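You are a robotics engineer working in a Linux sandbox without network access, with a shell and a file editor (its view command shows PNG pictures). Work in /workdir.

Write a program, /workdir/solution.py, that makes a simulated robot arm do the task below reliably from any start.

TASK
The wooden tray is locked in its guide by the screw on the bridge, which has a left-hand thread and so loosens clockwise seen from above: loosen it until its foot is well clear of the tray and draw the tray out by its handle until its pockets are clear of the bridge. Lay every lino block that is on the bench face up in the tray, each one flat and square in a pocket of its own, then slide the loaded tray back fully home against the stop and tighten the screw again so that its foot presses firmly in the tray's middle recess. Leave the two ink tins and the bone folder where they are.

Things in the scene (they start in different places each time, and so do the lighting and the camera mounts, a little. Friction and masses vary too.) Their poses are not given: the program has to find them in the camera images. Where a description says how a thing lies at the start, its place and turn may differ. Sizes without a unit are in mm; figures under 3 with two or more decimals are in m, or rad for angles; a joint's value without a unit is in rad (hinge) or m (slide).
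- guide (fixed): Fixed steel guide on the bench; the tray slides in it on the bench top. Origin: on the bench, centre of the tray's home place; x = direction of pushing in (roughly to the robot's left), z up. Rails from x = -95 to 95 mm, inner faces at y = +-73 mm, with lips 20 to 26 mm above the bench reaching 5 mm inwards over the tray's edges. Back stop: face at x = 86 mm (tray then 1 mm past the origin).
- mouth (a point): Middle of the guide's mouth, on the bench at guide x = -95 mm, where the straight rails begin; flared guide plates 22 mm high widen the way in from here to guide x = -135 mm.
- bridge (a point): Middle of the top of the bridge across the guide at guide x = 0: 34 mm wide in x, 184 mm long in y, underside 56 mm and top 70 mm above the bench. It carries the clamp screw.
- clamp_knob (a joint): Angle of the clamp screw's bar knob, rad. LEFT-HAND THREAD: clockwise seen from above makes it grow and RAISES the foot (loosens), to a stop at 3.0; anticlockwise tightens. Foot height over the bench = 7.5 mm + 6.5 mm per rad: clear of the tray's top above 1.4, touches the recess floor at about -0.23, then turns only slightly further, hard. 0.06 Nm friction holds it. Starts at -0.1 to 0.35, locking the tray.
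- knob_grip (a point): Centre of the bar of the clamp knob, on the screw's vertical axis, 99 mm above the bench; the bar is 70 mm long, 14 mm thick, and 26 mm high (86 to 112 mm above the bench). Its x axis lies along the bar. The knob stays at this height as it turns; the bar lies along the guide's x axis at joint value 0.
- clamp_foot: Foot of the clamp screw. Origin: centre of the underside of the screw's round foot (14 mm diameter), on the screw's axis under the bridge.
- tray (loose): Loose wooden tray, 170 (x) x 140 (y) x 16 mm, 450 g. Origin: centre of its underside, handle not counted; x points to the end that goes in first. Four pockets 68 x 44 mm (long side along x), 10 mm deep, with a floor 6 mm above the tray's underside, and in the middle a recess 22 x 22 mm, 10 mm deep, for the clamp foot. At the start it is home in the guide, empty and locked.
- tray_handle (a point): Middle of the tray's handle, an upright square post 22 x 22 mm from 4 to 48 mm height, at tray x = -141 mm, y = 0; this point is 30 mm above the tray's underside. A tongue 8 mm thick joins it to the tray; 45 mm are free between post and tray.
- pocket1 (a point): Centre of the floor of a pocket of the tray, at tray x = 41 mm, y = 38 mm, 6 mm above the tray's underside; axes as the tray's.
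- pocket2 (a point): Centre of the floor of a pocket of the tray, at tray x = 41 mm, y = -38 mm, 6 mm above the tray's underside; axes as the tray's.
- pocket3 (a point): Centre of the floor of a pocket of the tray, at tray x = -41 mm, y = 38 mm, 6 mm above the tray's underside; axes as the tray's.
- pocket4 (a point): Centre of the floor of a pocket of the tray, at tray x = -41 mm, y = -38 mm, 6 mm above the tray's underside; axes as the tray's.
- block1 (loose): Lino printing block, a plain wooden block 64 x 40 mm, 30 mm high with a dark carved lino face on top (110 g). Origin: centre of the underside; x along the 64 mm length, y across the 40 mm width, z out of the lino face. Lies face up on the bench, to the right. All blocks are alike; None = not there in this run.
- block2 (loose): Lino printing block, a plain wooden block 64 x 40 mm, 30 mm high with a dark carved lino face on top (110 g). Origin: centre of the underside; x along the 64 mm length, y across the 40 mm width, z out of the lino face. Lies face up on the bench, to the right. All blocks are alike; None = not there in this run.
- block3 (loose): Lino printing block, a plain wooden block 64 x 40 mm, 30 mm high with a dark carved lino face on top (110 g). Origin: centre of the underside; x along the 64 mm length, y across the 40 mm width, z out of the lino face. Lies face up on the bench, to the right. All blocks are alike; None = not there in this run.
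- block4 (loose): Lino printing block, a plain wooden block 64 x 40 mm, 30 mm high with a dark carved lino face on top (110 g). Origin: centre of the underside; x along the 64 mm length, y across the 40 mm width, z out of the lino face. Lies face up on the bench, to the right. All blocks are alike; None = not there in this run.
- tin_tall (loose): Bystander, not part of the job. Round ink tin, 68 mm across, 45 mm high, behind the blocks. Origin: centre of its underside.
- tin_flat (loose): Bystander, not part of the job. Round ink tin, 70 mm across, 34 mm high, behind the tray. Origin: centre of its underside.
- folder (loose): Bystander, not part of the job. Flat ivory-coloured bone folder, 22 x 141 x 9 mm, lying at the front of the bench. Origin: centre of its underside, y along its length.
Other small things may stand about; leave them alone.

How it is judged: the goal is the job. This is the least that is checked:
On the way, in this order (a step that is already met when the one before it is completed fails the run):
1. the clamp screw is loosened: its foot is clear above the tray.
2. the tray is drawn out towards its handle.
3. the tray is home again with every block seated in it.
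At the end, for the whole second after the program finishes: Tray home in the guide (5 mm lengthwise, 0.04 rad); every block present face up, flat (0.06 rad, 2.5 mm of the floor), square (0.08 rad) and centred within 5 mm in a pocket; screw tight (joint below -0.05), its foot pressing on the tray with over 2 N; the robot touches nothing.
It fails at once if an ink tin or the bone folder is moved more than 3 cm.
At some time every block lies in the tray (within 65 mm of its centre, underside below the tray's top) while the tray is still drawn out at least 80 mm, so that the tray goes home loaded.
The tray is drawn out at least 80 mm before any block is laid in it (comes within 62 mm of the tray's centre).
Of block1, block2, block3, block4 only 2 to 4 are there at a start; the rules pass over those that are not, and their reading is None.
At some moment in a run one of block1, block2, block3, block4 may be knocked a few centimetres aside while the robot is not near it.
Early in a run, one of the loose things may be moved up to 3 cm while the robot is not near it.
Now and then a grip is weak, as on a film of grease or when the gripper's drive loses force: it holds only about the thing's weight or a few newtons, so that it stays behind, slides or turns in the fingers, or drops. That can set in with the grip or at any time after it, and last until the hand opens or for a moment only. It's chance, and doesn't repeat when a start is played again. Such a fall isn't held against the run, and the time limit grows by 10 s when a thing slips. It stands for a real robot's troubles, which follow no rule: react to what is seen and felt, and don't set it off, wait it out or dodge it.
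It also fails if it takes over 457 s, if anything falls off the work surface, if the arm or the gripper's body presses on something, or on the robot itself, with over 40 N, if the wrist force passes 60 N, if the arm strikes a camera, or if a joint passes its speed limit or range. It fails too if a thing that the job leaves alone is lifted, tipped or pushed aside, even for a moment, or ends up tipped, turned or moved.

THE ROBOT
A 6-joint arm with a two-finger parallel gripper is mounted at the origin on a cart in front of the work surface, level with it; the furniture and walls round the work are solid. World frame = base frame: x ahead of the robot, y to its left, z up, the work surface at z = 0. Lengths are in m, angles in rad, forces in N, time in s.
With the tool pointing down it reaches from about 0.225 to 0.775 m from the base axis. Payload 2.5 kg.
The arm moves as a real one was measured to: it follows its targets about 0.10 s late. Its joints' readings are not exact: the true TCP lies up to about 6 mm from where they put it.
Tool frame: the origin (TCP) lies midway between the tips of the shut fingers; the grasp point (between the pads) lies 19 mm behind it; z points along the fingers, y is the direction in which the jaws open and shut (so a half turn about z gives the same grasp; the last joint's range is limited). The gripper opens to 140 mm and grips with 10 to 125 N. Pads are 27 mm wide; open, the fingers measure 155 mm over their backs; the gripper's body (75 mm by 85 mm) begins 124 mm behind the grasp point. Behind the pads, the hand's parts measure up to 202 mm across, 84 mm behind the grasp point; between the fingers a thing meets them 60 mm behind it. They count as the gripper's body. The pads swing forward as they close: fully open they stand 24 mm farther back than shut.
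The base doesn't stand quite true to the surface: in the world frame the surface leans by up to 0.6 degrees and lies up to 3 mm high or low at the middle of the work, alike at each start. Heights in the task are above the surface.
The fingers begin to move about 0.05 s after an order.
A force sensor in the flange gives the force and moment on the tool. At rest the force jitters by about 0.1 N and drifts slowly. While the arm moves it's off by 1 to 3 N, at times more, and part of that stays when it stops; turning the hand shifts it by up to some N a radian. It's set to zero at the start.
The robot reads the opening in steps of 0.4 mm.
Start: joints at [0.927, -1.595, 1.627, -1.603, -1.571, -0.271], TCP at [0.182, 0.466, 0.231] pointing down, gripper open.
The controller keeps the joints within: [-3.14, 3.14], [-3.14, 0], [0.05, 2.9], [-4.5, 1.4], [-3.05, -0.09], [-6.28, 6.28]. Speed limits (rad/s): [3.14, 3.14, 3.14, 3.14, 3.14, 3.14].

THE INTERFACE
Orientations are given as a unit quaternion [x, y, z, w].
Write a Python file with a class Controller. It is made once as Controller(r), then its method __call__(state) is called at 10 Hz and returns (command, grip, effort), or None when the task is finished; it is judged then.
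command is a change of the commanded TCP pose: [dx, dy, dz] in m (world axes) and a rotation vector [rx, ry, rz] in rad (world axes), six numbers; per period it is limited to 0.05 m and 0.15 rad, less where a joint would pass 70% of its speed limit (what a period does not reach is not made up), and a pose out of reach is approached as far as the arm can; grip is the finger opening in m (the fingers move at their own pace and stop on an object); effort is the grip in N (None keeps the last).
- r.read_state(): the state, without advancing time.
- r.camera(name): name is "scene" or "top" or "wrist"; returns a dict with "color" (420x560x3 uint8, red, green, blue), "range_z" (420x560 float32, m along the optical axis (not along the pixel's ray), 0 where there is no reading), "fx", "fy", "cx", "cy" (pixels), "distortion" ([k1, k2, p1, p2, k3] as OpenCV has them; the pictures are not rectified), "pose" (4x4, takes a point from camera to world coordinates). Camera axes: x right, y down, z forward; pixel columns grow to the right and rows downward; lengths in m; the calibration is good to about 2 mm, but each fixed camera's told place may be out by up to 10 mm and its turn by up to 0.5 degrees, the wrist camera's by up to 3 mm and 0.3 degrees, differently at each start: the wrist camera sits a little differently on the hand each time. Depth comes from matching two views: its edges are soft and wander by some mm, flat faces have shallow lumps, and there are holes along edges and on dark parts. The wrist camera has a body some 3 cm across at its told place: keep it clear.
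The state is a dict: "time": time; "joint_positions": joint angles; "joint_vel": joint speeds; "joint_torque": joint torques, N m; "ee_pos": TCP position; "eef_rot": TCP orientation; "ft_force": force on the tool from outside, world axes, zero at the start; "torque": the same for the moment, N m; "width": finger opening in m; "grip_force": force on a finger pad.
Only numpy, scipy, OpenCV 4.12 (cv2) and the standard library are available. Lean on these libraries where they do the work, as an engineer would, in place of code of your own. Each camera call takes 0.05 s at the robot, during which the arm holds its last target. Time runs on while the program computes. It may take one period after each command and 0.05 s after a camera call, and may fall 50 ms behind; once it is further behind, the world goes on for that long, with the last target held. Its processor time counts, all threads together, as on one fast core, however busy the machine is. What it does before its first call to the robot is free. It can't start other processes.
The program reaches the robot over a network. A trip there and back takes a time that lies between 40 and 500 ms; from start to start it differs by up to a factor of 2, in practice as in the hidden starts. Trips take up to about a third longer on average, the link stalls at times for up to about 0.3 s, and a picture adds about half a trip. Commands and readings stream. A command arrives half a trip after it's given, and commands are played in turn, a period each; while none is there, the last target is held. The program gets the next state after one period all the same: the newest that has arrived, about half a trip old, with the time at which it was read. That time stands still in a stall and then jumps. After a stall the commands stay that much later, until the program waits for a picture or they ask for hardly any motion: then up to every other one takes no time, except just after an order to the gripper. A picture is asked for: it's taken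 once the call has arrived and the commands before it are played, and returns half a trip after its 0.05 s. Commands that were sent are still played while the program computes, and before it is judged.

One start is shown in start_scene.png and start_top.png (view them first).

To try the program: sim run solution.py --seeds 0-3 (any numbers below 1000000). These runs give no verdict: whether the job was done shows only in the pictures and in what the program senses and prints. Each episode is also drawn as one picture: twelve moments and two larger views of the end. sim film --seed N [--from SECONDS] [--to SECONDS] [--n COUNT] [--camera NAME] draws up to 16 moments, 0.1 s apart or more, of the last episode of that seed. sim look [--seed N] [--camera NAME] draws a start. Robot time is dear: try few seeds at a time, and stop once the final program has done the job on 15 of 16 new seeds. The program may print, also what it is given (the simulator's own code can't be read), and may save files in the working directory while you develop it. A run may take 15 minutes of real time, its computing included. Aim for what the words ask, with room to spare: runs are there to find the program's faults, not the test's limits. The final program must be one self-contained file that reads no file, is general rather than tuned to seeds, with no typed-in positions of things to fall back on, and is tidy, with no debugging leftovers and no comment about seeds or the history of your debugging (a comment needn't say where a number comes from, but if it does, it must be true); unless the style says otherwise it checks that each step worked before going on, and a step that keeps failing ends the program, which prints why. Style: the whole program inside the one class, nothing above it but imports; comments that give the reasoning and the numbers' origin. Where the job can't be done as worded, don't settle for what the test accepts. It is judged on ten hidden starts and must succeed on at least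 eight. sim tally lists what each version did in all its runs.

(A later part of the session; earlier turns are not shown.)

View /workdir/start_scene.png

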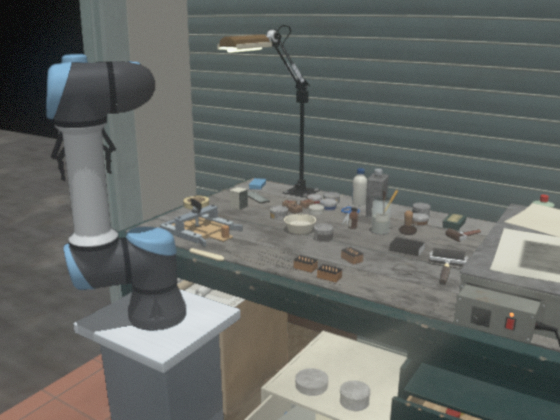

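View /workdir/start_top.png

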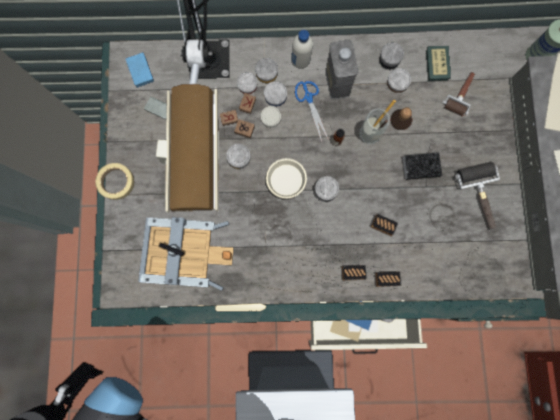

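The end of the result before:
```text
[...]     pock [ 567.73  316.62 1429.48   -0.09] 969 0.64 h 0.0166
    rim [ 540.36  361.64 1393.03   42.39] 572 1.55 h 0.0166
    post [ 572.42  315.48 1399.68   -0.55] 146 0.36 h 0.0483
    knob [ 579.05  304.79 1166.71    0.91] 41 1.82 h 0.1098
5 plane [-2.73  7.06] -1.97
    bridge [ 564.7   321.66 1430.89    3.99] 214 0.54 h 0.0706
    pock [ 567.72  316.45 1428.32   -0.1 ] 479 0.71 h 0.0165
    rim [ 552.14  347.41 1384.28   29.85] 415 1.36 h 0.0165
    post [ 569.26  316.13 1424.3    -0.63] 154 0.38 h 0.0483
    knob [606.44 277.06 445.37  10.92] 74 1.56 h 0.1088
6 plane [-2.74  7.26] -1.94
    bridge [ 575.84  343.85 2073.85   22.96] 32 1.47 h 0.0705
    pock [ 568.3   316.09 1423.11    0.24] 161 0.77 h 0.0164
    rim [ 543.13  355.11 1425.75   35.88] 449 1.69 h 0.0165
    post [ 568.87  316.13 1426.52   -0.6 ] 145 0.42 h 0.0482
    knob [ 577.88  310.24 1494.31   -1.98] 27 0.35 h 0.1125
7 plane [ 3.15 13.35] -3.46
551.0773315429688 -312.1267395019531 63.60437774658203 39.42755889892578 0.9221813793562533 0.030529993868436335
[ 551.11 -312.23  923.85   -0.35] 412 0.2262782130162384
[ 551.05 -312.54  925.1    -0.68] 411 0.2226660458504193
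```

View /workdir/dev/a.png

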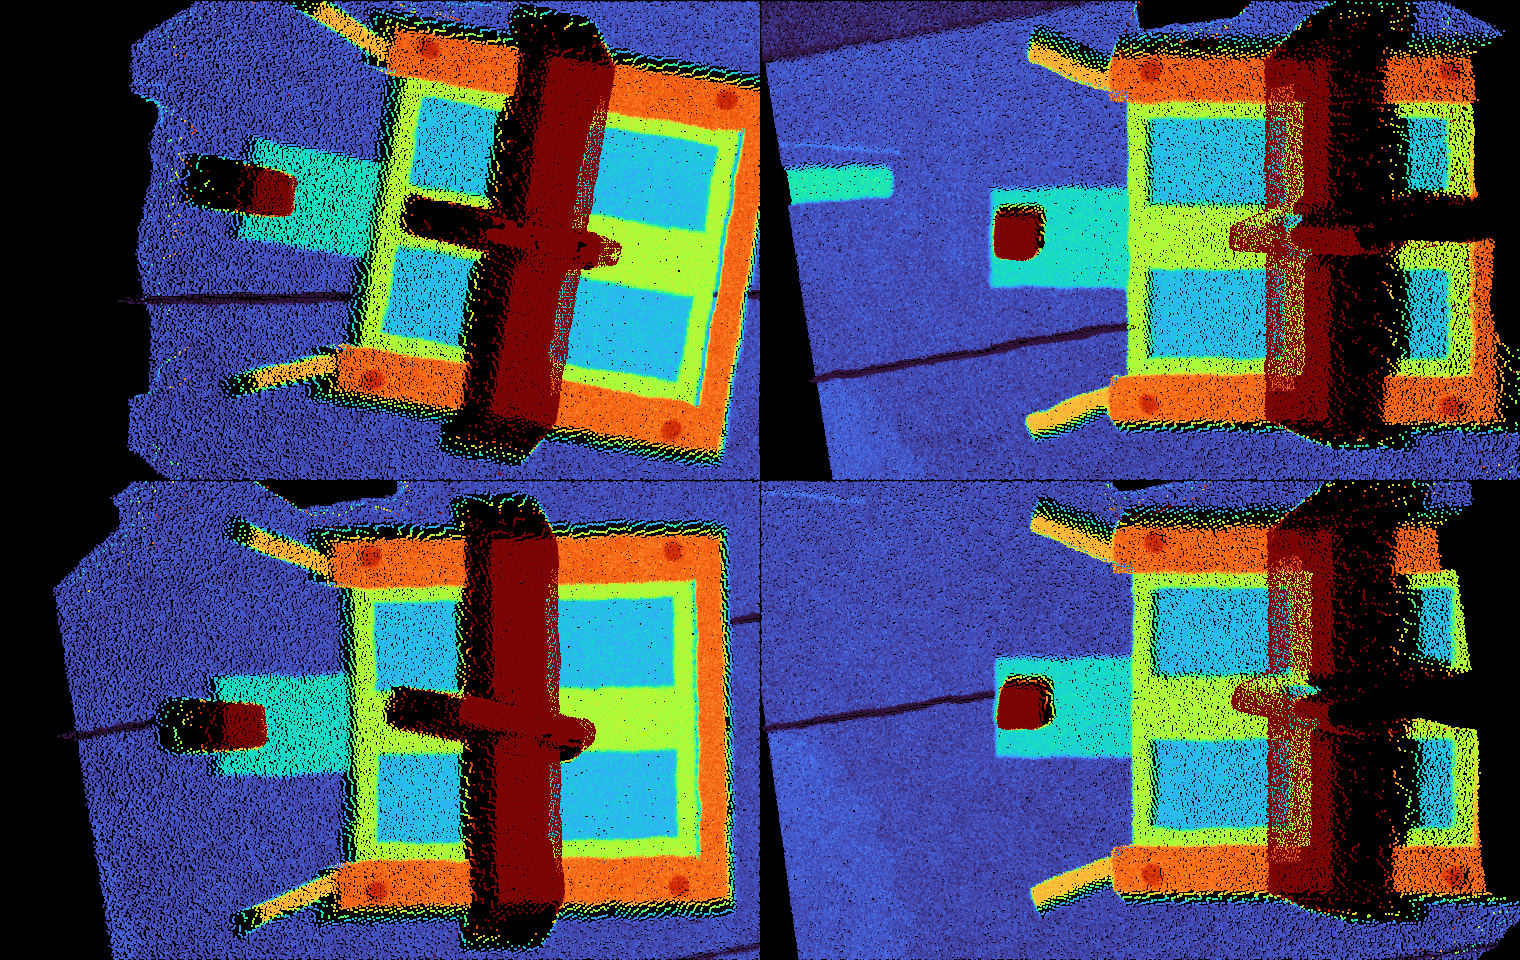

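```bash
cd /workdir; cat > solution.py <<'E'
from types import SimpleNamespace

import cv2
import numpy as np
from scipy.optimize import least_squares
from scipy.spatial.transform import Rotation


class Controller:
    """Unclamps the tray, draws it out, loads the lino blocks, slides it home and clamps it.

    The job is one generator that yields a command per period. Things are found roughly
    with the top camera and measured with the wrist camera from near where the hand will
    work, so that the arm's own error cancels. Outlines come from depth, since the arm
    throws hard shadows. A flat pose is (x, y, yaw); the hand's pose is (x, y, z, yaw).
    """

    # Sizes from the task description, in m. Pairs are half lengths along x and y.
    BRIDGE, BRIDGE_TOP = (0.017, 0.092), 0.070
    KNOB, KNOB_TOP = (0.035, 0.007), 0.112
    TRAY, TRAY_TOP = (0.085, 0.070), 0.016
    POCKET, POCKET_FLOOR = (0.034, 0.022), 0.006
    BLOCK, BLOCK_TOP = (0.032, 0.020), 0.030
    POCKETS = np.array([[0.041, 0.038], [0.041, -0.038], [-0.041, 0.038], [-0.041, -0.038]])
    HANDLE = np.array([-0.141, 0.0])
    MOUTH_X, RAIL_PLAY = -0.095, 0.003
    # The tongue as measured in depth pictures: 50 mm wide, ending at tray x = -154 mm.
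    TONGUE_MIDDLE, TONGUE, TONGUE_TOP = np.array([-0.110, 0.0]), (0.044, 0.025), 0.008

    OPEN = 0.140
    REACH = 0.76
    # The empty hand looks and travels at this height: over the knob, with the arm's wrist
    # (0.41 m higher) still under the lamp, which hangs about 0.6 m over the bench.
    VIEW_HEIGHT = 0.135
    # The foot is then 6.5 mm over the tray, and the bar is turned away from the pockets.
    LOOSE_ANGLE = 2.3
    # 92 mm just clears the bridge; at 155 mm the fingers are outside the rails at every
    # pocket, while 25 mm of the tray is still guided.
    LEAST_DRAW, FULL_DRAW = 0.099, 0.155
    TRIES = 4

    def __init__(self, r):
        self.r = r
        self.state = None
        self.hand = None
        self.grip, self.effort = self.OPEN, 20.0
        self.rays = {}
        self.camera_shift = np.zeros(3)  # correction of the wrist camera's place, tool axes
        self.force_swing = np.zeros(3)  # the part of the force bias that turns with the hand
        self.guide = self.guide_z = self.tray = self.tray_z = None
        self.block_count = 0
        self.draw = self.steer = 0.0
        self.job = self.run()

    def __call__(self, state):
        self.state = state
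        return next(self.job, None)

    def run(self):
        x_axis = Rotation.from_quat(self.state["eef_rot"]).as_matrix()[:, 0]
        self.hand = np.r_[self.state["ee_pos"], np.arctan2(x_axis[1], x_axis[0])]
        try:
            yield from self.survey()
            yield from self.loosen()
            yield from self.draw_out()
            yield from self.load()
            yield from self.push_home()
            yield from self.tighten()
            print("Done: the loaded tray is home and clamped.")
        except RuntimeError as reason:
            print(f"Stopped: {reason}.")
            if self.hand[2] < self.VIEW_HEIGHT - 0.001:
                yield from self.let_go(0.008)

    # ------------------------------------------------------------------ geometry

    @staticmethod
    def wrap(angle, about=0.0, period=np.pi):
        """The angle nearest to `about` that is the same up to the period."""
        return about + (angle - about + period / 2) % period - period / 2

    @staticmethod
    def to_local(pose, points):
        c, s = np.cos(pose[2]), np.sin(pose[2])
        return (np.asarray(points)[..., :2] - pose[:2]) @ np.array([[c, -s], [s, c]])

    @staticmethod
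    def to_world(pose, points):
        c, s = np.cos(pose[2]), np.sin(pose[2])
        return np.asarray(points)[..., :2] @ np.array([[c, s], [-s, c]]) + pose[:2]

    @staticmethod
    def tool_axes(yaw):
        c, s = np.cos(yaw), np.sin(yaw)
        return np.array([[c, s, 0.0], [s, -c, 0.0], [0.0, 0.0, -1.0]])

    @staticmethod
    def box(points, half):
        """Signed distance from a centred rectangle's sides, negative inside."""
        return np.maximum(abs(points[..., 0]) - half[0], abs(points[..., 1]) - half[1])

    def pocket_walls(self, points):
        return -self.box(abs(points) - self.POCKETS[0], self.POCKET)

    def tray_outline(self, points):
        return np.minimum(self.box(points, self.TRAY),
                          self.box(points - self.TONGUE_MIDDLE, self.TONGUE))

    @staticmethod
    def fit_plane(points, gates):
        """Coefficients of z = a x + b y + c, dropping outliers with narrowing gates."""
        design = np.c_[points[:, :2], np.ones(len(points))]
        plane = np.array([0.0, 0.0, np.median(points[:, 2])])
        for gate in gates:
            near = abs(design @ plane - points[:, 2]) < gate
            if near.sum() > 10:
                plane = np.linalg.lstsq(design[near], points[near, 2], rcond=None)[0]
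        return plane

    @staticmethod
    def plane_z(plane, points):
        return np.asarray(points)[..., :2] @ plane[:2] + plane[2]

    @staticmethod
    def rectangle(points):
        """Flat pose (x along the long side), length and width of the enclosing rectangle."""
        (x, y), (a, b), degrees = cv2.minAreaRect(np.float32(points[:, :2] * 1000))
        yaw = np.radians(degrees + (90 if a < b else 0))
        return np.array([x / 1000, y / 1000, yaw]), max(a, b) / 1000, min(a, b) / 1000

    @property
    def work_yaw(self):
        """Hand yaw with the jaws across the guide and the camera on the handle's side."""
        return self.guide[2] - np.pi

    @property
    def drawn(self):
        return -self.to_local(self.guide, self.tray)[0]

    # ------------------------------------------------------------------ motion

    def step(self, pose):
        change = pose - self.hand
        self.hand = np.array(pose)
        yield np.r_[change[:3], 0.0, 0.0, change[3]], self.grip, self.effort

    def hold(self, periods):
        for _ in range(periods):
            yield from self.step(self.hand)

    def move(self, xy=None, z=None, yaw=None, speed=0.18):
        """Eased straight move. It stays well under the limits, so no command is clipped."""
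        start = self.hand
        way = np.r_[start[:2] if xy is None else xy[:2], start[2] if z is None else z,
                    start[3] if yaw is None else yaw] - start
        if abs(way).max() < 1e-5:
            return
        periods = 3 + int(10 * max(np.linalg.norm(way[:3]) / speed, abs(way[3]) / 0.8))
        for i in range(1, periods + 1):
            yield from self.step(start + way * (1 - np.cos(np.pi * i / periods)) / 2)

    def settle(self, camera="wrist"):
        """Comes to rest and returns a picture; the state is then fresh as well.

        A picture is taken only after all commands are played, whatever the link's delay.
        """
        yield from self.hold(4)
        picture = self.r.camera(camera)
        yield from self.hold(1)
        return picture

    def close_on(self, width, effort):
        """Closes gently on a thing of that width; returns whether the fingers stopped on it."""
        self.effort = effort
        while self.grip > width - 0.004:
            self.grip -= 0.003
            yield from self.hold(1)
        self.grip = 0.0
        yield from self.hold(2)
        yield from self.settle()
        return self.holding(width)

    def holding(self, width):
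        return abs(self.state["width"] - width) < 0.005

    def let_go(self, gap):
        """Opens by just the gap, as there may be little room, and rises."""
        self.grip = min(self.state["width"] + gap, self.OPEN)
        yield from self.hold(5)
        yield from self.move(z=self.VIEW_HEIGHT, speed=0.12)

    def force(self):
        """The force reading without the bias that turns with the hand."""
        return self.state["ft_force"] - Rotation.from_quat(self.state["eef_rot"]).apply(self.force_swing)

    def creep(self, direction, distance, limit, speed=0.0015):
        """Feels along a direction; returns the TCP's place at contact, or None.

        News of a contact may be a second late, so the speed is what bounds the overshoot.
        """
        direction = np.asarray(direction, float)
        rest = self.force()
        periods = int(np.ceil(10 * distance / speed))
        for i in range(periods + 1):
            if i < periods:
                yield from self.step(self.hand + np.r_[direction * distance / periods, 0.0])
            else:
                yield from self.settle()
            if (rest - self.force()) @ direction > limit:
                contact = np.array(self.state["ee_pos"])
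                overshoot = (self.hand[:3] - contact) @ direction
                yield from self.step(self.hand - np.r_[direction * overshoot, 0.0])
                return contact
        return None

    # ------------------------------------------------------------------ vision

    def look(self, camera="wrist"):
        picture = yield from self.settle(camera)
        return self.make_view(camera, picture)

    def look_from(self, xy, yaw):
        yield from self.move(z=self.VIEW_HEIGHT)
        self.grip = self.OPEN
        yield from self.move(xy, yaw=yaw)
        return (yield from self.look())

    def make_view(self, camera, picture):
        """World points of a picture and their heights over the bench (NaN: no reading)."""
        depth = picture["range_z"]
        if camera not in self.rays:
            rows, columns = np.indices(depth.shape, np.float32)
            matrix = np.array([[picture["fx"], 0, picture["cx"]],
                               [0, picture["fy"], picture["cy"]], [0, 0, 1]])
            rays = cv2.undistortPoints(np.dstack([columns, rows]).reshape(-1, 1, 2), matrix,
                                       np.asarray(picture["distortion"]))
            self.rays[camera] = np.dstack([rays.reshape(*depth.shape, 2), np.ones_like(depth)])
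        depth = np.where(depth > 0, depth, cv2.medianBlur(depth, 3))  # fills lone holes
        depth[depth == 0] = np.nan
        eye = picture["pose"][:3, 3]
        if camera == "wrist":
            eye = eye + self.tool_axes(self.hand[3]) @ self.camera_shift
        points = (self.rays[camera] * depth[..., None]) @ picture["pose"][:3, :3].T + eye
        sample = points[::4, ::4].reshape(-1, 3)
        sample = sample[abs(sample[:, 2]) < 0.03]
        if len(sample) < 200:
            raise RuntimeError(f"the {camera} camera does not see the bench")
        # Depth noise is some mm for the top camera and some tenths for the wrist camera.
        if camera == "wrist":
            sample = sample[sample[:, 2] < np.percentile(sample[:, 2], 25) + 0.005]
            bench = self.fit_plane(sample, (0.004, 0.002, 0.0015))
        else:
            bench = self.fit_plane(sample, (0.015, 0.008, 0.005, 0.005))
        red, _, blue = cv2.split(np.float32(picture["color"]))
        return SimpleNamespace(points=points, eye=eye, bench=bench, wood=red > 1.4 * blue + 5,
                               height=np.float32(points[..., 2] - self.plane_z(bench, points)))

    def scenery(self, view):
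        """Mask of a wrist view without the hand and the smeared depth along its edges."""
        hand = np.uint8(view.points[..., 2] > self.hand[2] - 0.005)
        return (cv2.dilate(hand, np.ones((15, 15))) == 0) & np.isfinite(view.height)

    @staticmethod
    def edge_rays(view, height, top, drop):
        """Where a face at height `top` has fallen off by `drop`, to a fraction of a pixel.

        Returns each such ray's xy at both heights. The lower one lies on the side wall if
        that is in sight; otherwise the upper one lies on the edge that hides it.
        """
        level = top - drop
        beside_taller = cv2.dilate(np.nan_to_num(height), np.ones((9, 9))) > top + 0.004
        height = np.where(beside_taller, np.nan, height)
        crossings = []
        for a, b in ((np.s_[1:], np.s_[:-1]), (np.s_[:, 1:], np.s_[:, :-1])):
            cross = (height[a] - level) * (height[b] - level) < 0
            share = ((level - height[a][cross]) / (height[b][cross] - height[a][cross]))[:, None]
            crossings.append(view.points[a][cross] * (1 - share) + view.points[b][cross] * share)
        lower = np.vstack(crossings)
        upper = lower + (view.eye - lower) * drop / (view.eye[2] - lower[:, 2:])
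        return np.stack([lower[:, :2], upper[:, :2]])

    def fit_outline(self, pose, parts, gates=(0.008, 0.004, 0.002)):
        """Refines a flat pose from (edge rays, signed distance) pairs; None if unsupported."""
        def misses(trial, chosen):
            return [shape(self.to_local(trial, rays)).min(axis=0) for rays, shape in chosen]

        for gate in gates:
            near = [(rays[:, abs(miss) < gate], shape)
                    for (rays, shape), miss in zip(parts, misses(pose, parts))]
            if sum(rays.shape[1] for rays, _ in near) < 60:
                return None
            pose = least_squares(lambda trial: np.concatenate(misses(trial, near)), pose,
                                 loss="soft_l1", f_scale=0.001, x_scale=[1, 1, 20]).x
        return pose

    def match_layers(self, layers, template, radius, cell, yaws):
        """Best flat pose and score of a template over point sets, one per template layer."""
        everything = np.vstack(layers)[:, :2]
        half = int(radius / cell)
        corner = everything.min(axis=0) - half * cell
        size = np.int32(np.ptp(everything, axis=0) / cell) + 2 * half + 2
        image = np.zeros((*size, len(layers)), np.float32)
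        for i, layer in enumerate(layers):
            index = np.int32(np.round((layer[:, :2] - corner) / cell))
            image[index[:, 0], index[:, 1], i] = 1
        grid = (np.dstack(np.indices((2 * half + 1,) * 2)) - half) * cell
        best_score, best_pose = -np.inf, None
        for yaw in yaws:
            weights = np.float32(np.dstack(template(self.to_local(np.r_[0, 0, yaw], grid))))
            scores = cv2.matchTemplate(image, weights / weights.clip(0).sum(), cv2.TM_CCORR)
            _, score, _, (column, row) = cv2.minMaxLoc(scores)
            if score > best_score:
                best_score, best_pose = score, np.r_[corner + (np.r_[row, column] + half) * cell, yaw]
        return best_pose, best_score

    def find_guide(self, view):
        """Rough pose of the guide with the tray home; the lamp may hide half of it."""
        def template(p):
            bridge = self.box(p, self.BRIDGE) < 0
            tray = (self.tray_outline(p) < 0) & ~bridge
            rails = (self.box(p, (0.095, 0.092)) < 0) & ~tray & ~bridge
            post = self.box(p - self.HANDLE, (0.011, 0.011)) < 0
            return tray, rails, 4 * post, 3 * bridge  # the tall parts are the telling ones

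        near = np.linalg.norm(view.points[..., :2], axis=2) < self.REACH + 0.1
        bands = ((0.004, 0.020), (0.020, 0.033), (0.040, 0.055), (0.060, 0.080))
        layers = [view.points[near & (view.height > low) & (view.height < high)] for low, high in bands]
        pose, score = self.match_layers(layers, template, 0.16, 0.004,
                                        np.pi / 2 + np.linspace(-0.7, 0.7, 29))
        if score < 0.3:
            raise RuntimeError("the guide is not to be seen")
        return pose

    def measure_bridge(self, view, guess):
        rays = self.edge_rays(view, view.height, self.BRIDGE_TOP, 0.012)
        pose = self.fit_outline(guess, [(rays, lambda p: self.box(p, self.BRIDGE))], (0.012, 0.005, 0.003))
        if pose is None:
            raise RuntimeError("the bridge is not where it was expected")
        return pose

    def measure_knob(self, view, expected):
        """The screw's joint angle; the bar looks the same after half a turn, hence `expected`."""
        near = np.linalg.norm(view.points[..., :2] - self.guide[:2], axis=2) < 0.045
        top = view.points[near & (abs(view.height - self.KNOB_TOP) < 0.006)]
        if len(top) < 200:
            raise RuntimeError("the knob is not to be seen")
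        rough = self.rectangle(top)[0]
        rays = self.edge_rays(view, view.height, self.KNOB_TOP, 0.013)
        pose = self.fit_outline(rough, [(rays, lambda p: self.box(p, self.KNOB))], (0.004, 0.003))
        return self.wrap(self.guide[2] - (rough if pose is None else pose)[2], expected)

    def measure_tray(self, view, gates=(0.012, 0.006, 0.003, 0.002)):
        """Updates the tray's pose. Soft edges are taken about half way down their step."""
        parts = [(self.edge_rays(view, view.height, self.TRAY_TOP, 0.005), self.pocket_walls),
                 (self.edge_rays(view, view.height, self.TRAY_TOP, 0.0055), lambda p: self.box(p, self.TRAY)),
                 (self.edge_rays(view, view.height, self.TONGUE_TOP, 0.004), self.tray_outline)]
        pose = self.fit_outline(self.tray, parts, gates)
        if pose is None:
            raise RuntimeError("the tray is not where it was expected")
        local = self.to_local(pose, view.points)
        top = (self.box(local, self.TRAY) < 0) & (abs(view.height - self.TRAY_TOP) < 0.003)
        if top.sum() < 200:
            raise RuntimeError("the tray does not lie flat on the bench")
        self.tray = pose
        self.tray_z = view.bench + [0, 0, np.median(view.height[top]) - self.TRAY_TOP]

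    def find_tray(self, view):
        """Measures the tray however far it is drawn out, starting from its handle post."""
        local = self.to_local(self.guide, view.points)
        post = (abs(view.height - 0.048) < 0.003) & (self.box(local - [-0.23, 0], (0.11, 0.04)) < 0)
        for part in self.regions(cv2.erode(np.uint8(post), np.ones((3, 3))), 200):
            pose, length, width = self.rectangle(view.points[part])
            if width > 0.014 and length < 0.027:
                x, y = self.to_local(self.guide, pose)
                # The tray swivels about the middle of the part that is between the rails.
                pivot = (x - self.HANDLE[0] + self.TRAY[0] + self.MOUTH_X) / 2
                pose[2] = self.guide[2] - np.arctan2(y, pivot - x)
                self.tray = np.r_[self.to_world(pose, -self.HANDLE), pose[2]]
        self.measure_tray(view)

    @staticmethod
    def regions(mask, least_pixels):
        count, labels, stats, _ = cv2.connectedComponentsWithStats(np.uint8(mask), connectivity=4)
        return [labels == i for i in range(1, count) if stats[i, cv2.CC_STAT_AREA] >= least_pixels]

    def block_spots(self, view):
        """Places in a top view that may hold blocks: about their size and partly wood-coloured."""
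        mask = ((view.height > 0.018) & (view.height < 0.08)
                & (self.box(self.to_local(self.guide, view.points), (0.110, 0.105)) > 0)
                & (self.tray_outline(self.to_local(self.tray, view.points)) > 0.015))
        spots = []
        for part in self.regions(cv2.morphologyEx(np.uint8(mask), cv2.MORPH_OPEN, np.ones((4, 4))), 90):
            pose, length, width = self.rectangle(view.points[part])
            if np.linalg.norm(pose[:2]) < self.REACH and length < 0.16 and view.wood[part].mean() > 0.1:
                single = abs(length - 0.064) < 0.012 and abs(width - 0.040) < 0.010
                spots.append(SimpleNamespace(pose=pose, single=single))
        return spots

    def find_blocks(self, view):
        """The blocks in a wrist view, on the bench, in the tray or in the hand, by their top faces."""
        window = np.ones((5, 5))
        spread = (cv2.dilate(np.nan_to_num(view.height, nan=-1), window)
                  - cv2.erode(np.nan_to_num(view.height, nan=1), window))
        blocks = []
        for part in self.regions((spread < 0.004) & (view.height > 0.02) & (view.height < 0.1), 1200):
            points = view.points[part]
            plane = self.fit_plane(points[::3], (0.05, 0.003, 0.0015))
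            tilt = np.arctan(np.linalg.norm(plane[:2]))
            pose, length, width = self.rectangle(points)
            rise = self.plane_z(plane - view.bench, pose)
            # Dropping the sloping pixels takes about 2 mm off each side of a face.
            if rise < 0.028 or width < 0.022 or length < 0.033 or view.wood[part].mean() < 0.05:
                continue
            poses = [pose] if length < 0.068 and width < 0.044 else self.split_blocks(points)
            broad = length > 0.052 and width > 0.031 * np.cos(tilt)
            # Of the lino face only the cuts are wood-coloured.
            face_up = broad and view.wood[part].mean() < 0.7
            if broad and tilt < 0.1:
                height = np.float32(view.points[..., 2] - self.plane_z(plane, view.points) + self.BLOCK_TOP)
                sides = [(self.edge_rays(view, height, self.BLOCK_TOP, 0.012), lambda p: self.box(p, self.BLOCK))]
                fits = [self.fit_outline(pose, sides, (0.004, 0.002)) for pose in poses]
                poses = [pose if fit is None else fit for pose, fit in zip(poses, fits)]
            blocks += [SimpleNamespace(pose=pose, top=self.plane_z(plane, pose), tilt=tilt, rise=rise,
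                                       face_up=face_up) for pose in poses]
        return blocks

    def split_blocks(self, points):
        """Poses of blocks that touch, so that their faces have merged into one region."""
        def template(p):
            distance = self.box(p, self.BLOCK)
            return [(distance < -0.002) - 0.5 * (abs(distance - 0.002) < 0.002)]

        poses = []
        while len(points) > 1200:
            pose, score = self.match_layers([points], template, 0.045, 0.0015, np.arange(0, np.pi, 0.05))
            if score < 0.8:
                break
            poses.append(pose)
            points = points[self.box(self.to_local(pose, points), self.BLOCK) > 0]
        return poses

    def pocket_of(self, block):
        """Index of the pocket that the block is seated in, or None.

        A block that rests on a rim leans by 0.15 rad or more, or stands 10 mm too high.
        """
        offsets = np.linalg.norm(self.to_local(self.tray, block.pose) - self.POCKETS, axis=1)
        lift = block.top - self.plane_z(self.tray_z, block.pose) - self.POCKET_FLOOR - self.BLOCK_TOP
        seated = (block.face_up and offsets.min() < 0.0045 and abs(lift) < 0.0025 and block.tilt < 0.05
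                  and abs(self.wrap(block.pose[2] - self.tray[2])) < 0.06)
        return int(offsets.argmin()) if seated else None

    def inspect_tray(self):
        """Returns the filled pockets, and the blocks in sight that are not seated."""
        view = yield from self.look_from(self.to_world(self.tray, [-0.025, 0.0]), self.work_yaw)
        self.find_tray(view)
        blocks = [(block, self.pocket_of(block)) for block in self.find_blocks(view)]
        return ({pocket for _, pocket in blocks if pocket is not None},
                [block for block, pocket in blocks if pocket is None])

    # ------------------------------------------------------------------ survey

    def survey(self):
        """Finds the guide, counts the blocks and calibrates the wrist camera and force sensor."""
        top = yield from self.look("top")
        self.guide = self.tray = self.find_guide(top)
        self.block_count = min(4, sum(spot.single for spot in self.block_spots(top)))

        # Half a turn of the hand reverses the camera's offset and the sensor's own bias:
        # half the difference between two looks is the error, their mean the truth.
        yaw = self.guide[2]
        bridges, forces = [], []
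        for turn in (-np.pi, 0.0):
            view = yield from self.look_from(self.guide, yaw + turn)
            bridges.append(self.measure_bridge(view, self.find_guide(view)))
            forces.append(self.force())
        self.guide = self.tray = np.mean(bridges, axis=0)
        to_tool = self.tool_axes(yaw).T
        self.camera_shift = to_tool @ np.r_[(self.guide - bridges[1])[:2], 0.0]
        self.force_swing = to_tool @ (forces[1] - forces[0]) / 2 * [1, 1, 0]

        # The camera's height error: touch the bridge between the knob and the end bolt.
        local = self.to_local(bridges[1], view.points)
        spot = np.array([0.0, 0.052])
        seen = np.median(view.points[(self.box(local - spot, (0.01, 0.01)) < 0) & (view.height > 0.06), 2])
        self.grip = 0.0
        yield from self.move(self.to_world(self.guide, spot))
        yield from self.move(z=seen + 0.006, speed=0.08)
        yield from self.settle()
        contact = yield from self.creep([0, 0, -1], 0.012, 3.0)
        if contact is None:
            raise RuntimeError("the bridge cannot be felt where it is seen")
        self.camera_shift[2] = seen - contact[2]
        self.guide_z = contact[2] - self.BRIDGE_TOP

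    # ------------------------------------------------------------------ screw

    def look_at_knob(self, expected):
        view = yield from self.look_from(self.guide, self.guide[2] - expected)
        return self.measure_knob(view, expected)

    def grip_knob(self, angle):
        self.grip = 0.036
        yield from self.move(self.guide, yaw=self.guide[2] - angle)
        yield from self.hold(3)
        yield from self.move(z=self.guide_z + self.KNOB_TOP - 0.020, speed=0.06)
        yield from self.settle()
        rest = self.force()
        gripped = yield from self.close_on(2 * self.KNOB[1], 30.0)
        return rest if gripped else None

    def turn_knob(self, goal, rate, torque_limit, rest):
        """Turns the held knob to a joint angle; returns True if the torque stopped it first."""
        way = self.guide[2] - goal - self.hand[3]
        periods = max(1, int(np.ceil(10 * abs(way) / rate)))
        rest_torque = self.state["torque"][2]
        for i in range(periods + 1):
            if i < periods:
                yield from self.step(self.hand + np.r_[self.give_way(rest), 0.0, way / periods])
            else:
                yield from self.settle()
            if (rest_torque - self.state["torque"][2]) * np.sign(way) > torque_limit:
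                return True
        return False

    def give_way(self, rest, dead_band=4.0):
        """A period's sideways yield to the force; the gain is low, as the loop lags by a second."""
        push = (self.force() - rest)[:2]
        size = np.linalg.norm(push)
        return 4e-6 * push * max(0.0, 1 - dead_band / max(size, 1e-9))

    def loosen(self):
        angle = yield from self.look_at_knob(0.1)
        for _ in range(self.TRIES):
            rest = yield from self.grip_knob(angle)
            if rest is not None:
                yield from self.turn_knob(self.LOOSE_ANGLE, 0.4, 0.8, rest)
            yield from self.let_go(0.022)
            # A knob that slipped lies somewhere between where it was and where it should be.
            view = yield from self.look_from(self.guide, self.hand[3])
            angle = self.measure_knob(view, (angle + self.LOOSE_ANGLE) / 2)
            if angle > self.LOOSE_ANGLE - 0.2:
                return
        raise RuntimeError("the screw does not loosen")

    def tighten(self):
        """The foot lands at about -0.23 rad; each 0.1 Nm beyond presses it with 15 N."""
        angle = yield from self.look_at_knob(self.LOOSE_ANGLE)
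        for _ in range(self.TRIES):
            tight = False
            rest = yield from self.grip_knob(angle)
            if rest is not None:
                jammed = yield from self.turn_knob(min(angle, -0.1), 0.4, 0.8, rest)
                if not jammed:
                    tight = yield from self.turn_knob(-0.5, 0.06, 0.35, rest)
                    yield from self.settle()
            yield from self.let_go(0.022)
            view = yield from self.look_from(self.guide, self.hand[3])
            angle = self.measure_knob(view, (angle - 0.25) / 2)
            if tight and angle < -0.15:
                return
        raise RuntimeError(f"the screw does not tighten, it stands at {angle:.2f} rad")

    # ------------------------------------------------------------------ tray

    def tray_track(self, draw, steer):
        """Tray pose in the guide's frame; steer (-1 to 1) is the share of the rails' play used."""
        side = self.RAIL_PLAY * steer * np.clip(draw / 0.02, 0, 1)
        guided = max(self.TRAY[0] - self.MOUTH_X - draw, 0.075)  # keeps the skew to 0.08 rad
        yaw = -2 * side / guided
        return np.array([-draw, side + yaw * (-draw - self.MOUTH_X), yaw])

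    def plan_draw(self, view):
        """Chooses how far to draw the tray and how to steer it so that it touches nothing."""
        local = self.to_local(self.guide, view.points)
        x, y = local[..., 0], abs(local[..., 1])
        flares = (x > -0.145) & (y > 0.066)
        mask = (self.scenery(view) & (view.height > 0.004) & (x < self.MOUTH_X - 0.005) & (y < 0.12)
                & ~flares & (self.tray_outline(self.to_local(self.tray, view.points)) > 0.005))
        obstacles = local[cv2.morphologyEx(np.uint8(mask), cv2.MORPH_OPEN, np.ones((5, 5))) > 0][::2]
        draws = np.linspace(0.0, self.FULL_DRAW, 63)
        steers = np.linspace(-1, 1, 9)
        gaps = [[self.tray_outline(self.to_local(self.tray_track(draw, steer), obstacles)).min(initial=1.0)
                 for draw in draws] for steer in steers]
        gaps = np.minimum.accumulate(gaps, axis=1)
        for margin in (0.010, 0.007, 0.005, 0.003, 0.002, 0.001):
            reach = np.where(gaps > margin, draws, 0.0).max(axis=1)
            if reach.max() >= self.LEAST_DRAW:
                best = np.argmax(np.where(reach >= self.LEAST_DRAW, reach - 0.06 * abs(steers), 0.0))
                self.draw, self.steer = reach[best], steers[best]
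                return
        raise RuntimeError("the tray cannot be drawn clear of the bridge without pushing a thing in its way")

    def slide_tray(self, goal):
        """Takes the handle and leads the tray along its track; returns whether it got there."""
        start = self.drawn
        self.grip = 0.042
        yield from self.move(self.to_world(self.tray, self.HANDLE), yaw=self.tray[2] - np.pi)
        yield from self.move(z=self.plane_z(self.tray_z, self.hand) + 0.020, speed=0.1)
        yield from self.settle()
        rest = self.force()
        if not (yield from self.close_on(0.022, 25.0)):
            return False

        def hand_at(draw):
            tray = self.tray_track(draw, self.steer)
            return np.r_[self.to_world(self.guide, self.to_world(tray, self.HANDLE)),
                         self.hand[2], self.work_yaw + tray[2]]

        off_track = self.hand - hand_at(start)
        across = self.tool_axes(self.work_yaw)[:2, 1]
        yielded = np.zeros(4)
        periods = 10 + int(10 * abs(goal - start) / 0.025)
        for i in range(1, periods + 1):
            share = (1 - np.cos(np.pi * i / periods)) / 2
            yielded[:2] += across * (self.give_way(rest) @ across)
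            yield from self.step(hand_at(start + share * (goal - start)) + yielded
                                 + off_track * max(0.0, 1 - i / 10))
            # Sliding takes under 10 N; much more means that the tray has caught.
            if np.linalg.norm(self.force() - rest) > 22 or not self.holding(0.022):
                yield from self.move(self.state["ee_pos"])
                yield from self.settle()
                return False
        yield from self.settle()
        return True

    def release_tray(self):
        handle = np.r_[self.hand[:2], self.hand[3] + np.pi]
        self.tray = np.r_[self.to_world(handle, -self.HANDLE), handle[2]]
        yield from self.let_go(0.020)

    def draw_out(self):
        middle = self.to_world(self.guide, [-0.18, 0.0])  # sees the handle over its whole travel
        view = yield from self.look_from(middle, self.work_yaw)
        self.find_tray(view)
        self.plan_draw(view)
        for _ in range(self.TRIES):
            yield from self.slide_tray(self.draw)
            yield from self.release_tray()
            self.find_tray((yield from self.look_from(middle, self.work_yaw)))
            if self.drawn > self.draw - 0.004:
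                return
        raise RuntimeError("the tray does not come out")

    def push_home(self):
        inward = np.r_[np.cos(self.guide[2]), np.sin(self.guide[2]), 0.0]
        for _ in range(self.TRIES):
            contact = None
            if (yield from self.slide_tray(0.003)):
                contact = yield from self.creep(inward, 0.009, 8.0)
                yield from self.settle()
            yield from self.release_tray()
            self.find_tray((yield from self.look_from(self.to_world(self.guide, [-0.18, 0.0]), self.work_yaw)))
            if contact is not None and self.drawn < 0.003:
                return
        raise RuntimeError("the tray does not go home")

    # ------------------------------------------------------------------ blocks

    def load(self):
        """Each round starts from fresh pictures, so knocked and dropped blocks are found again."""
        empty_spots = []
        for _ in range(4 * self.TRIES):
            filled, strays = yield from self.inspect_tray()
            if len(filled) == len(self.POCKETS):
                return
            spot = strays[0].pose if strays else (yield from self.next_spot(empty_spots))
            if spot is None:
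                if len(filled) >= max(self.block_count, 2):
                    return
                empty_spots.clear()
                continue
            # Pockets near the bridge are used only if needed, and then first, so that no
            # block is carried over another.
            order = [0, 1][:max(0, self.block_count - 2)] + [2, 3, 0, 1]
            pocket = self.POCKETS[next(i for i in order if i not in filled)]
            if not (yield from self.fetch(spot, pocket)):
                empty_spots.append(spot)
        raise RuntimeError(f"only {len(filled)} of {self.block_count} blocks could be seated")

    def next_spot(self, empty_spots):
        """Where the top camera sees a block; if nowhere, it looks again with the arm aside."""
        for place in (self.hand, self.guide):
            yield from self.move(place)
            spots = [spot for spot in self.block_spots((yield from self.look("top")))
                     if all(np.linalg.norm((spot.pose - empty)[:2]) > 0.015 for empty in empty_spots)]
            if spots:
                return min(spots, key=lambda s: (not s.single, np.linalg.norm((s.pose - self.tray)[:2]))).pose
        return None

    def plan_grasp(self, view, block, depth):
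        """A grasp with room for the fingers, across the block if possible, else over its ends."""
        solid = self.scenery(view) & (view.points[..., 2] > block.top - depth - 0.003)
        points = view.points[cv2.erode(np.uint8(solid), np.ones((3, 3))) > 0]
        points = points[self.box(self.to_local(block.pose, points), self.BLOCK) > 0.003 + 0.02 * block.tilt]
        for turn, width, shifts in ((0.0, 0.040, (0.0, 0.012, -0.012)), (np.pi / 2, 0.064, (0.0,))):
            yaw = self.wrap(block.pose[2] + turn, self.work_yaw)
            for shift in shifts:
                for gap in (0.022, 0.010):
                    pose = np.r_[self.to_world(block.pose, [shift, 0.0]), yaw]
                    # Fingertips are 27 mm by 7.5 mm; 2.5 mm is added all round.
                    if np.sum(self.box(self.to_local(pose, points), (0.016, (width + gap) / 2 + 0.010)) < 0) < 15:
                        return SimpleNamespace(pose=pose, width=width, opening=width + gap, across=turn == 0.0)
        return None

    def free_place(self, view):
        """The nearest bare patch of bench in a top view with room for a block and the fingers."""
        bare = cv2.medianBlur(np.uint8(abs(view.height) < 0.005), 5)
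        pixel = np.nanmedian(np.linalg.norm(np.diff(view.points[..., :2], axis=1), axis=2)[bare[:, 1:] > 0])
        places = view.points[(cv2.distanceTransform(bare, cv2.DIST_L2, 3) * pixel > 0.06)
                             & (np.linalg.norm(view.points[..., :2], axis=2) < self.REACH - 0.06)]
        if not len(places):
            raise RuntimeError("there is no room to put a block down")
        return places[np.linalg.norm(places[:, :2] - self.hand[:2], axis=1).argmin()]

    def fetch(self, spot, pocket):
        """One try at bringing a block from the spot to the pocket; False if none can be gripped."""
        view = yield from self.look_from(self.to_world(np.r_[spot[:2], self.work_yaw], [-0.03, 0.0]), self.work_yaw)
        # Between the rails the fingertips must stay over the lips, 10 mm below a seated block's top.
        in_rails = pocket[0] - self.drawn + 0.0135 > self.MOUTH_X
        depth = 0.009 if in_rails else 0.017
        blocks = [b for b in self.find_blocks(view) if b.face_up and self.pocket_of(b) is None
                  and np.linalg.norm((b.pose - spot)[:2]) < 0.08]
        for block in sorted(blocks, key=lambda b: np.linalg.norm((b.pose - spot)[:2])):
            grasp = self.plan_grasp(view, block, depth)
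            if grasp is not None:
                break
        else:
            return False

        self.grip = grasp.opening
        yield from self.move(grasp.pose, yaw=grasp.pose[2])
        # At a block's width the fingertips stand about 1 mm behind the TCP.
        yield from self.move(z=block.top - depth - 0.001, speed=0.09)
        if not (yield from self.close_on(grasp.width, 25.0)):
            yield from self.let_go(0.012)
            return True
        # The block's underside travels 10 mm over the handle post.
        hang = self.BLOCK_TOP - depth
        yield from self.move(z=self.plane_z(self.tray_z, self.tray) + 0.058 + hang, speed=0.08)
        held = self.held_block((yield from self.look()))
        if held is not None and grasp.across and held.tilt < 0.05:
            held = yield from self.place(held, pocket)
        if held is not None:
            yield from self.put_aside(held)
        yield from self.let_go(0.008)
        return True

    def held_block(self, view):
        """The block between the fingers, with its pose and top relative to the hand, or None."""
        hand = self.hand[[0, 1, 3]]
        for block in self.find_blocks(view):
            offset = self.to_local(hand, block.pose)
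            if self.state["width"] > 0.025 and np.linalg.norm(offset) < 0.03 and block.top > self.hand[2]:
                return SimpleNamespace(offset=offset, tilt=block.tilt, turn=self.wrap(block.pose[2] - hand[2]),
                                       hang=self.hand[2] - block.top + self.BLOCK_TOP)
        return None

    def carry(self, xy, yaw):
        """Moves with the block and stops if it drops; returns whether it is still held."""
        width = self.state["width"]
        for command in self.move(xy, yaw=yaw, speed=0.13):
            yield command
            if not self.holding(width):
                return False
        return True

    def over_pocket(self, held, place):
        """Flat hand pose that puts the held block square over a place in the tray."""
        pose = np.r_[self.to_world(self.tray, place), self.tray[2] - np.pi - held.turn]
        return np.r_[self.to_world(pose, -held.offset), pose[2]]

    def place(self, held, pocket):
        """Lowers the held block into the pocket. Returns the block if it needs a new grip.

        There are only 2 mm to spare, so block and tray are measured in the same picture,
        with the block hovering just over the pocket.
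        """
        pose = self.over_pocket(held, pocket)
        if not (yield from self.carry(pose, pose[2])):
            return None
        for nudge in 0.0015 * np.array([[0, 0], [0, 0], [1, 0], [-1, 0], [0, 1], [0, -1]]):
            rim = self.plane_z(self.tray_z, pose) + self.TRAY_TOP
            yield from self.move(z=rim + 0.014 + held.hang, speed=0.06)
            view = yield from self.look()
            held = self.held_block(view)
            if held is None or held.tilt > 0.05:
                return held
            self.measure_tray(view, (0.005, 0.003, 0.002))
            pose = self.over_pocket(held, pocket + nudge)
            rim = self.plane_z(self.tray_z, pose) + self.TRAY_TOP
            yield from self.move(pose, rim + 0.002 + held.hang, pose[2], speed=0.03)
            yield from self.settle()
            if (yield from self.creep([0, 0, -1], 0.005, 3.0, 0.003)) is None:
                yield from self.move(z=self.hand[2] - 0.0055, speed=0.01)
                yield from self.creep([0, 0, -1], 0.002, 1.5)
                return None
        return held

    def put_aside(self, held):
        """Sets a badly held block down on the bench, where it lies flat for a new grip."""
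        hang = held.hang + self.BLOCK[0] * np.sin(held.tilt)
        yield from self.move(z=self.plane_z(self.tray_z, self.tray) + 0.058 + hang, speed=0.08)
        place = self.free_place((yield from self.look("top")))
        if (yield from self.carry(place, self.hand[3])):
            view = yield from self.look()
            yield from self.move(z=self.plane_z(view.bench, place) + hang + 0.005, speed=0.06)
            yield from self.settle()
            yield from self.creep([0, 0, -1], 0.006, 2.0, 0.003)
E
cat > dev/wrap.py <<'E'

import pickle, os, time as _t
Base=Controller
class Controller(Base):
    def __init__(s,r):
        super().__init__(r); s.L=[]; s.V=[]; s.tag=''; np.set_printoptions(precision=1,suppress=True,linewidth=200)
    def p(s,*a): print('%.1f'%s.state['time'],*a)
    def __call__(s,st):
        try: c=super().__call__(st)
        except Exception:
            import traceback; print(traceback.format_exc()); c=None
        g=s.job;n=[]
        while g is not None and hasattr(g,'gi_code'): n.append(g.gi_code.co_name); g=g.gi_yieldfrom
        s.L.append((st,s.hand.copy(),s.grip,'/'.join(n[1:-1]),s.force()))
        if c is None or (st['time']>440 and not s.tag):
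            s.tag='%d_%d'%(s.guide[0]*1e3,s.guide[1]*1e3);pickle.dump((s.L,s.V),open('/workdir/dev/log_%s.pkl'%s.tag,'wb'));print('log',s.tag)
        return c
    def make_view(s,c,p):
        s.V.append((c,p,s.hand.copy(),s.camera_shift.copy(),s.state['time'],s.guide,s.tray)); return super().make_view(c,p)
    def survey(s):
        yield from super().survey(); s.p('guide',s.guide*1e3,'z %.1f'%(s.guide_z*1e3),'cam',s.camera_shift*1e3,'n',s.block_count)
    def measure_knob(s,v,e):
        a=super().measure_knob(v,e); s.p('knob %.3f'%a,'bridge off',(s.measure_bridge(v,s.guide)-s.guide)*1e3); return a
    def find_tray(s,v):
        super().find_tray(v); s.p('tray',np.r_[s.to_local(s.guide,s.tray),s.tray[2]-s.guide[2]]*1e3,*['| %s %s z%.1f t%.2f'%(s.pocket_of(b),np.r_[s.to_local(s.tray,b.pose)-(s.POCKETS[s.pocket_of(b)] if s.pocket_of(b) is not None else 0),s.wrap(b.pose[2]-s.tray[2])]*1e3,(b.top-s.plane_z(s.tray_z,b.pose))*1e3,b.tilt) for b in s.find_blocks(v)])
    def plan_draw(s,v):
        super().plan_draw(v); s.p('plan',s.draw,s.steer)
    def held_block(s,v):
        h=super().held_block(v)
        if h is None or h.tilt>.03 or VERB: s.p('held',h and (h.offset*1e3,'t%.3f turn%.3f hang%.1f'%(h.tilt,h.turn,h.hang*1e3)),'w%.1f'%(s.state['width']*1e3))
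        return h
    def close_on(s,w,e):
        ok=yield from super().close_on(w,e)
        if not ok: s.p('MISSED',w,s.state['width'])
        return ok
    def carry(s,*a):
        ok=yield from super().carry(*a)
        if not ok: s.p('DROPPED')
        return ok
    def slide_tray(s,*a):
        ok=yield from super().slide_tray(*a)
        if not ok: s.p('SLIDE FAILED')
        return ok
    def put_aside(s,*a):
        s.p('ASIDE'); yield from super().put_aside(*a)
    def fetch(s,*a):
        ok=yield from super().fetch(*a)
        if not ok: s.p('NOTHING AT',a[0]*1e3)
        return ok
    def creep(s,d,dist,*a):
        h=s.hand.copy(); c=yield from super().creep(d,dist,*a)
        if VERB or (c is not None and dist==.005): s.p('creep',dist,None if c is None else '%.1f'%(np.linalg.norm(c-h[:3])*1e3))
        return c
E
cat > dev/go <<'E'
#!/bin/bash
cd /workdir; (cat solution.py dev/wrap.py; echo "VERB=${V:-0}"; [ -n "$X" ] && cat $X) > dev/dbg.py; sim run dev/dbg.py --seeds $1
E
chmod +x dev/go; time V=1 dev/go 2
```

```text
seed 2: ran (26.54 s, 0.46 s of it while the program computed)
  peaks (forces smoothed over 0.04 s; joint_speed as a share of its limit): {'wrist_N': 1.64, 'joint_speed': 0.37}
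  printed:
    24.8 creep 0.012 None
    Stopped: the bridge cannot be felt where it is seen.
    log 553_277
seed 2 drawn, picture: /workdir/pics/film_9_2.png
1 run

real	0m23.666s
user	0m0.028s
sys	0m0.012s
```

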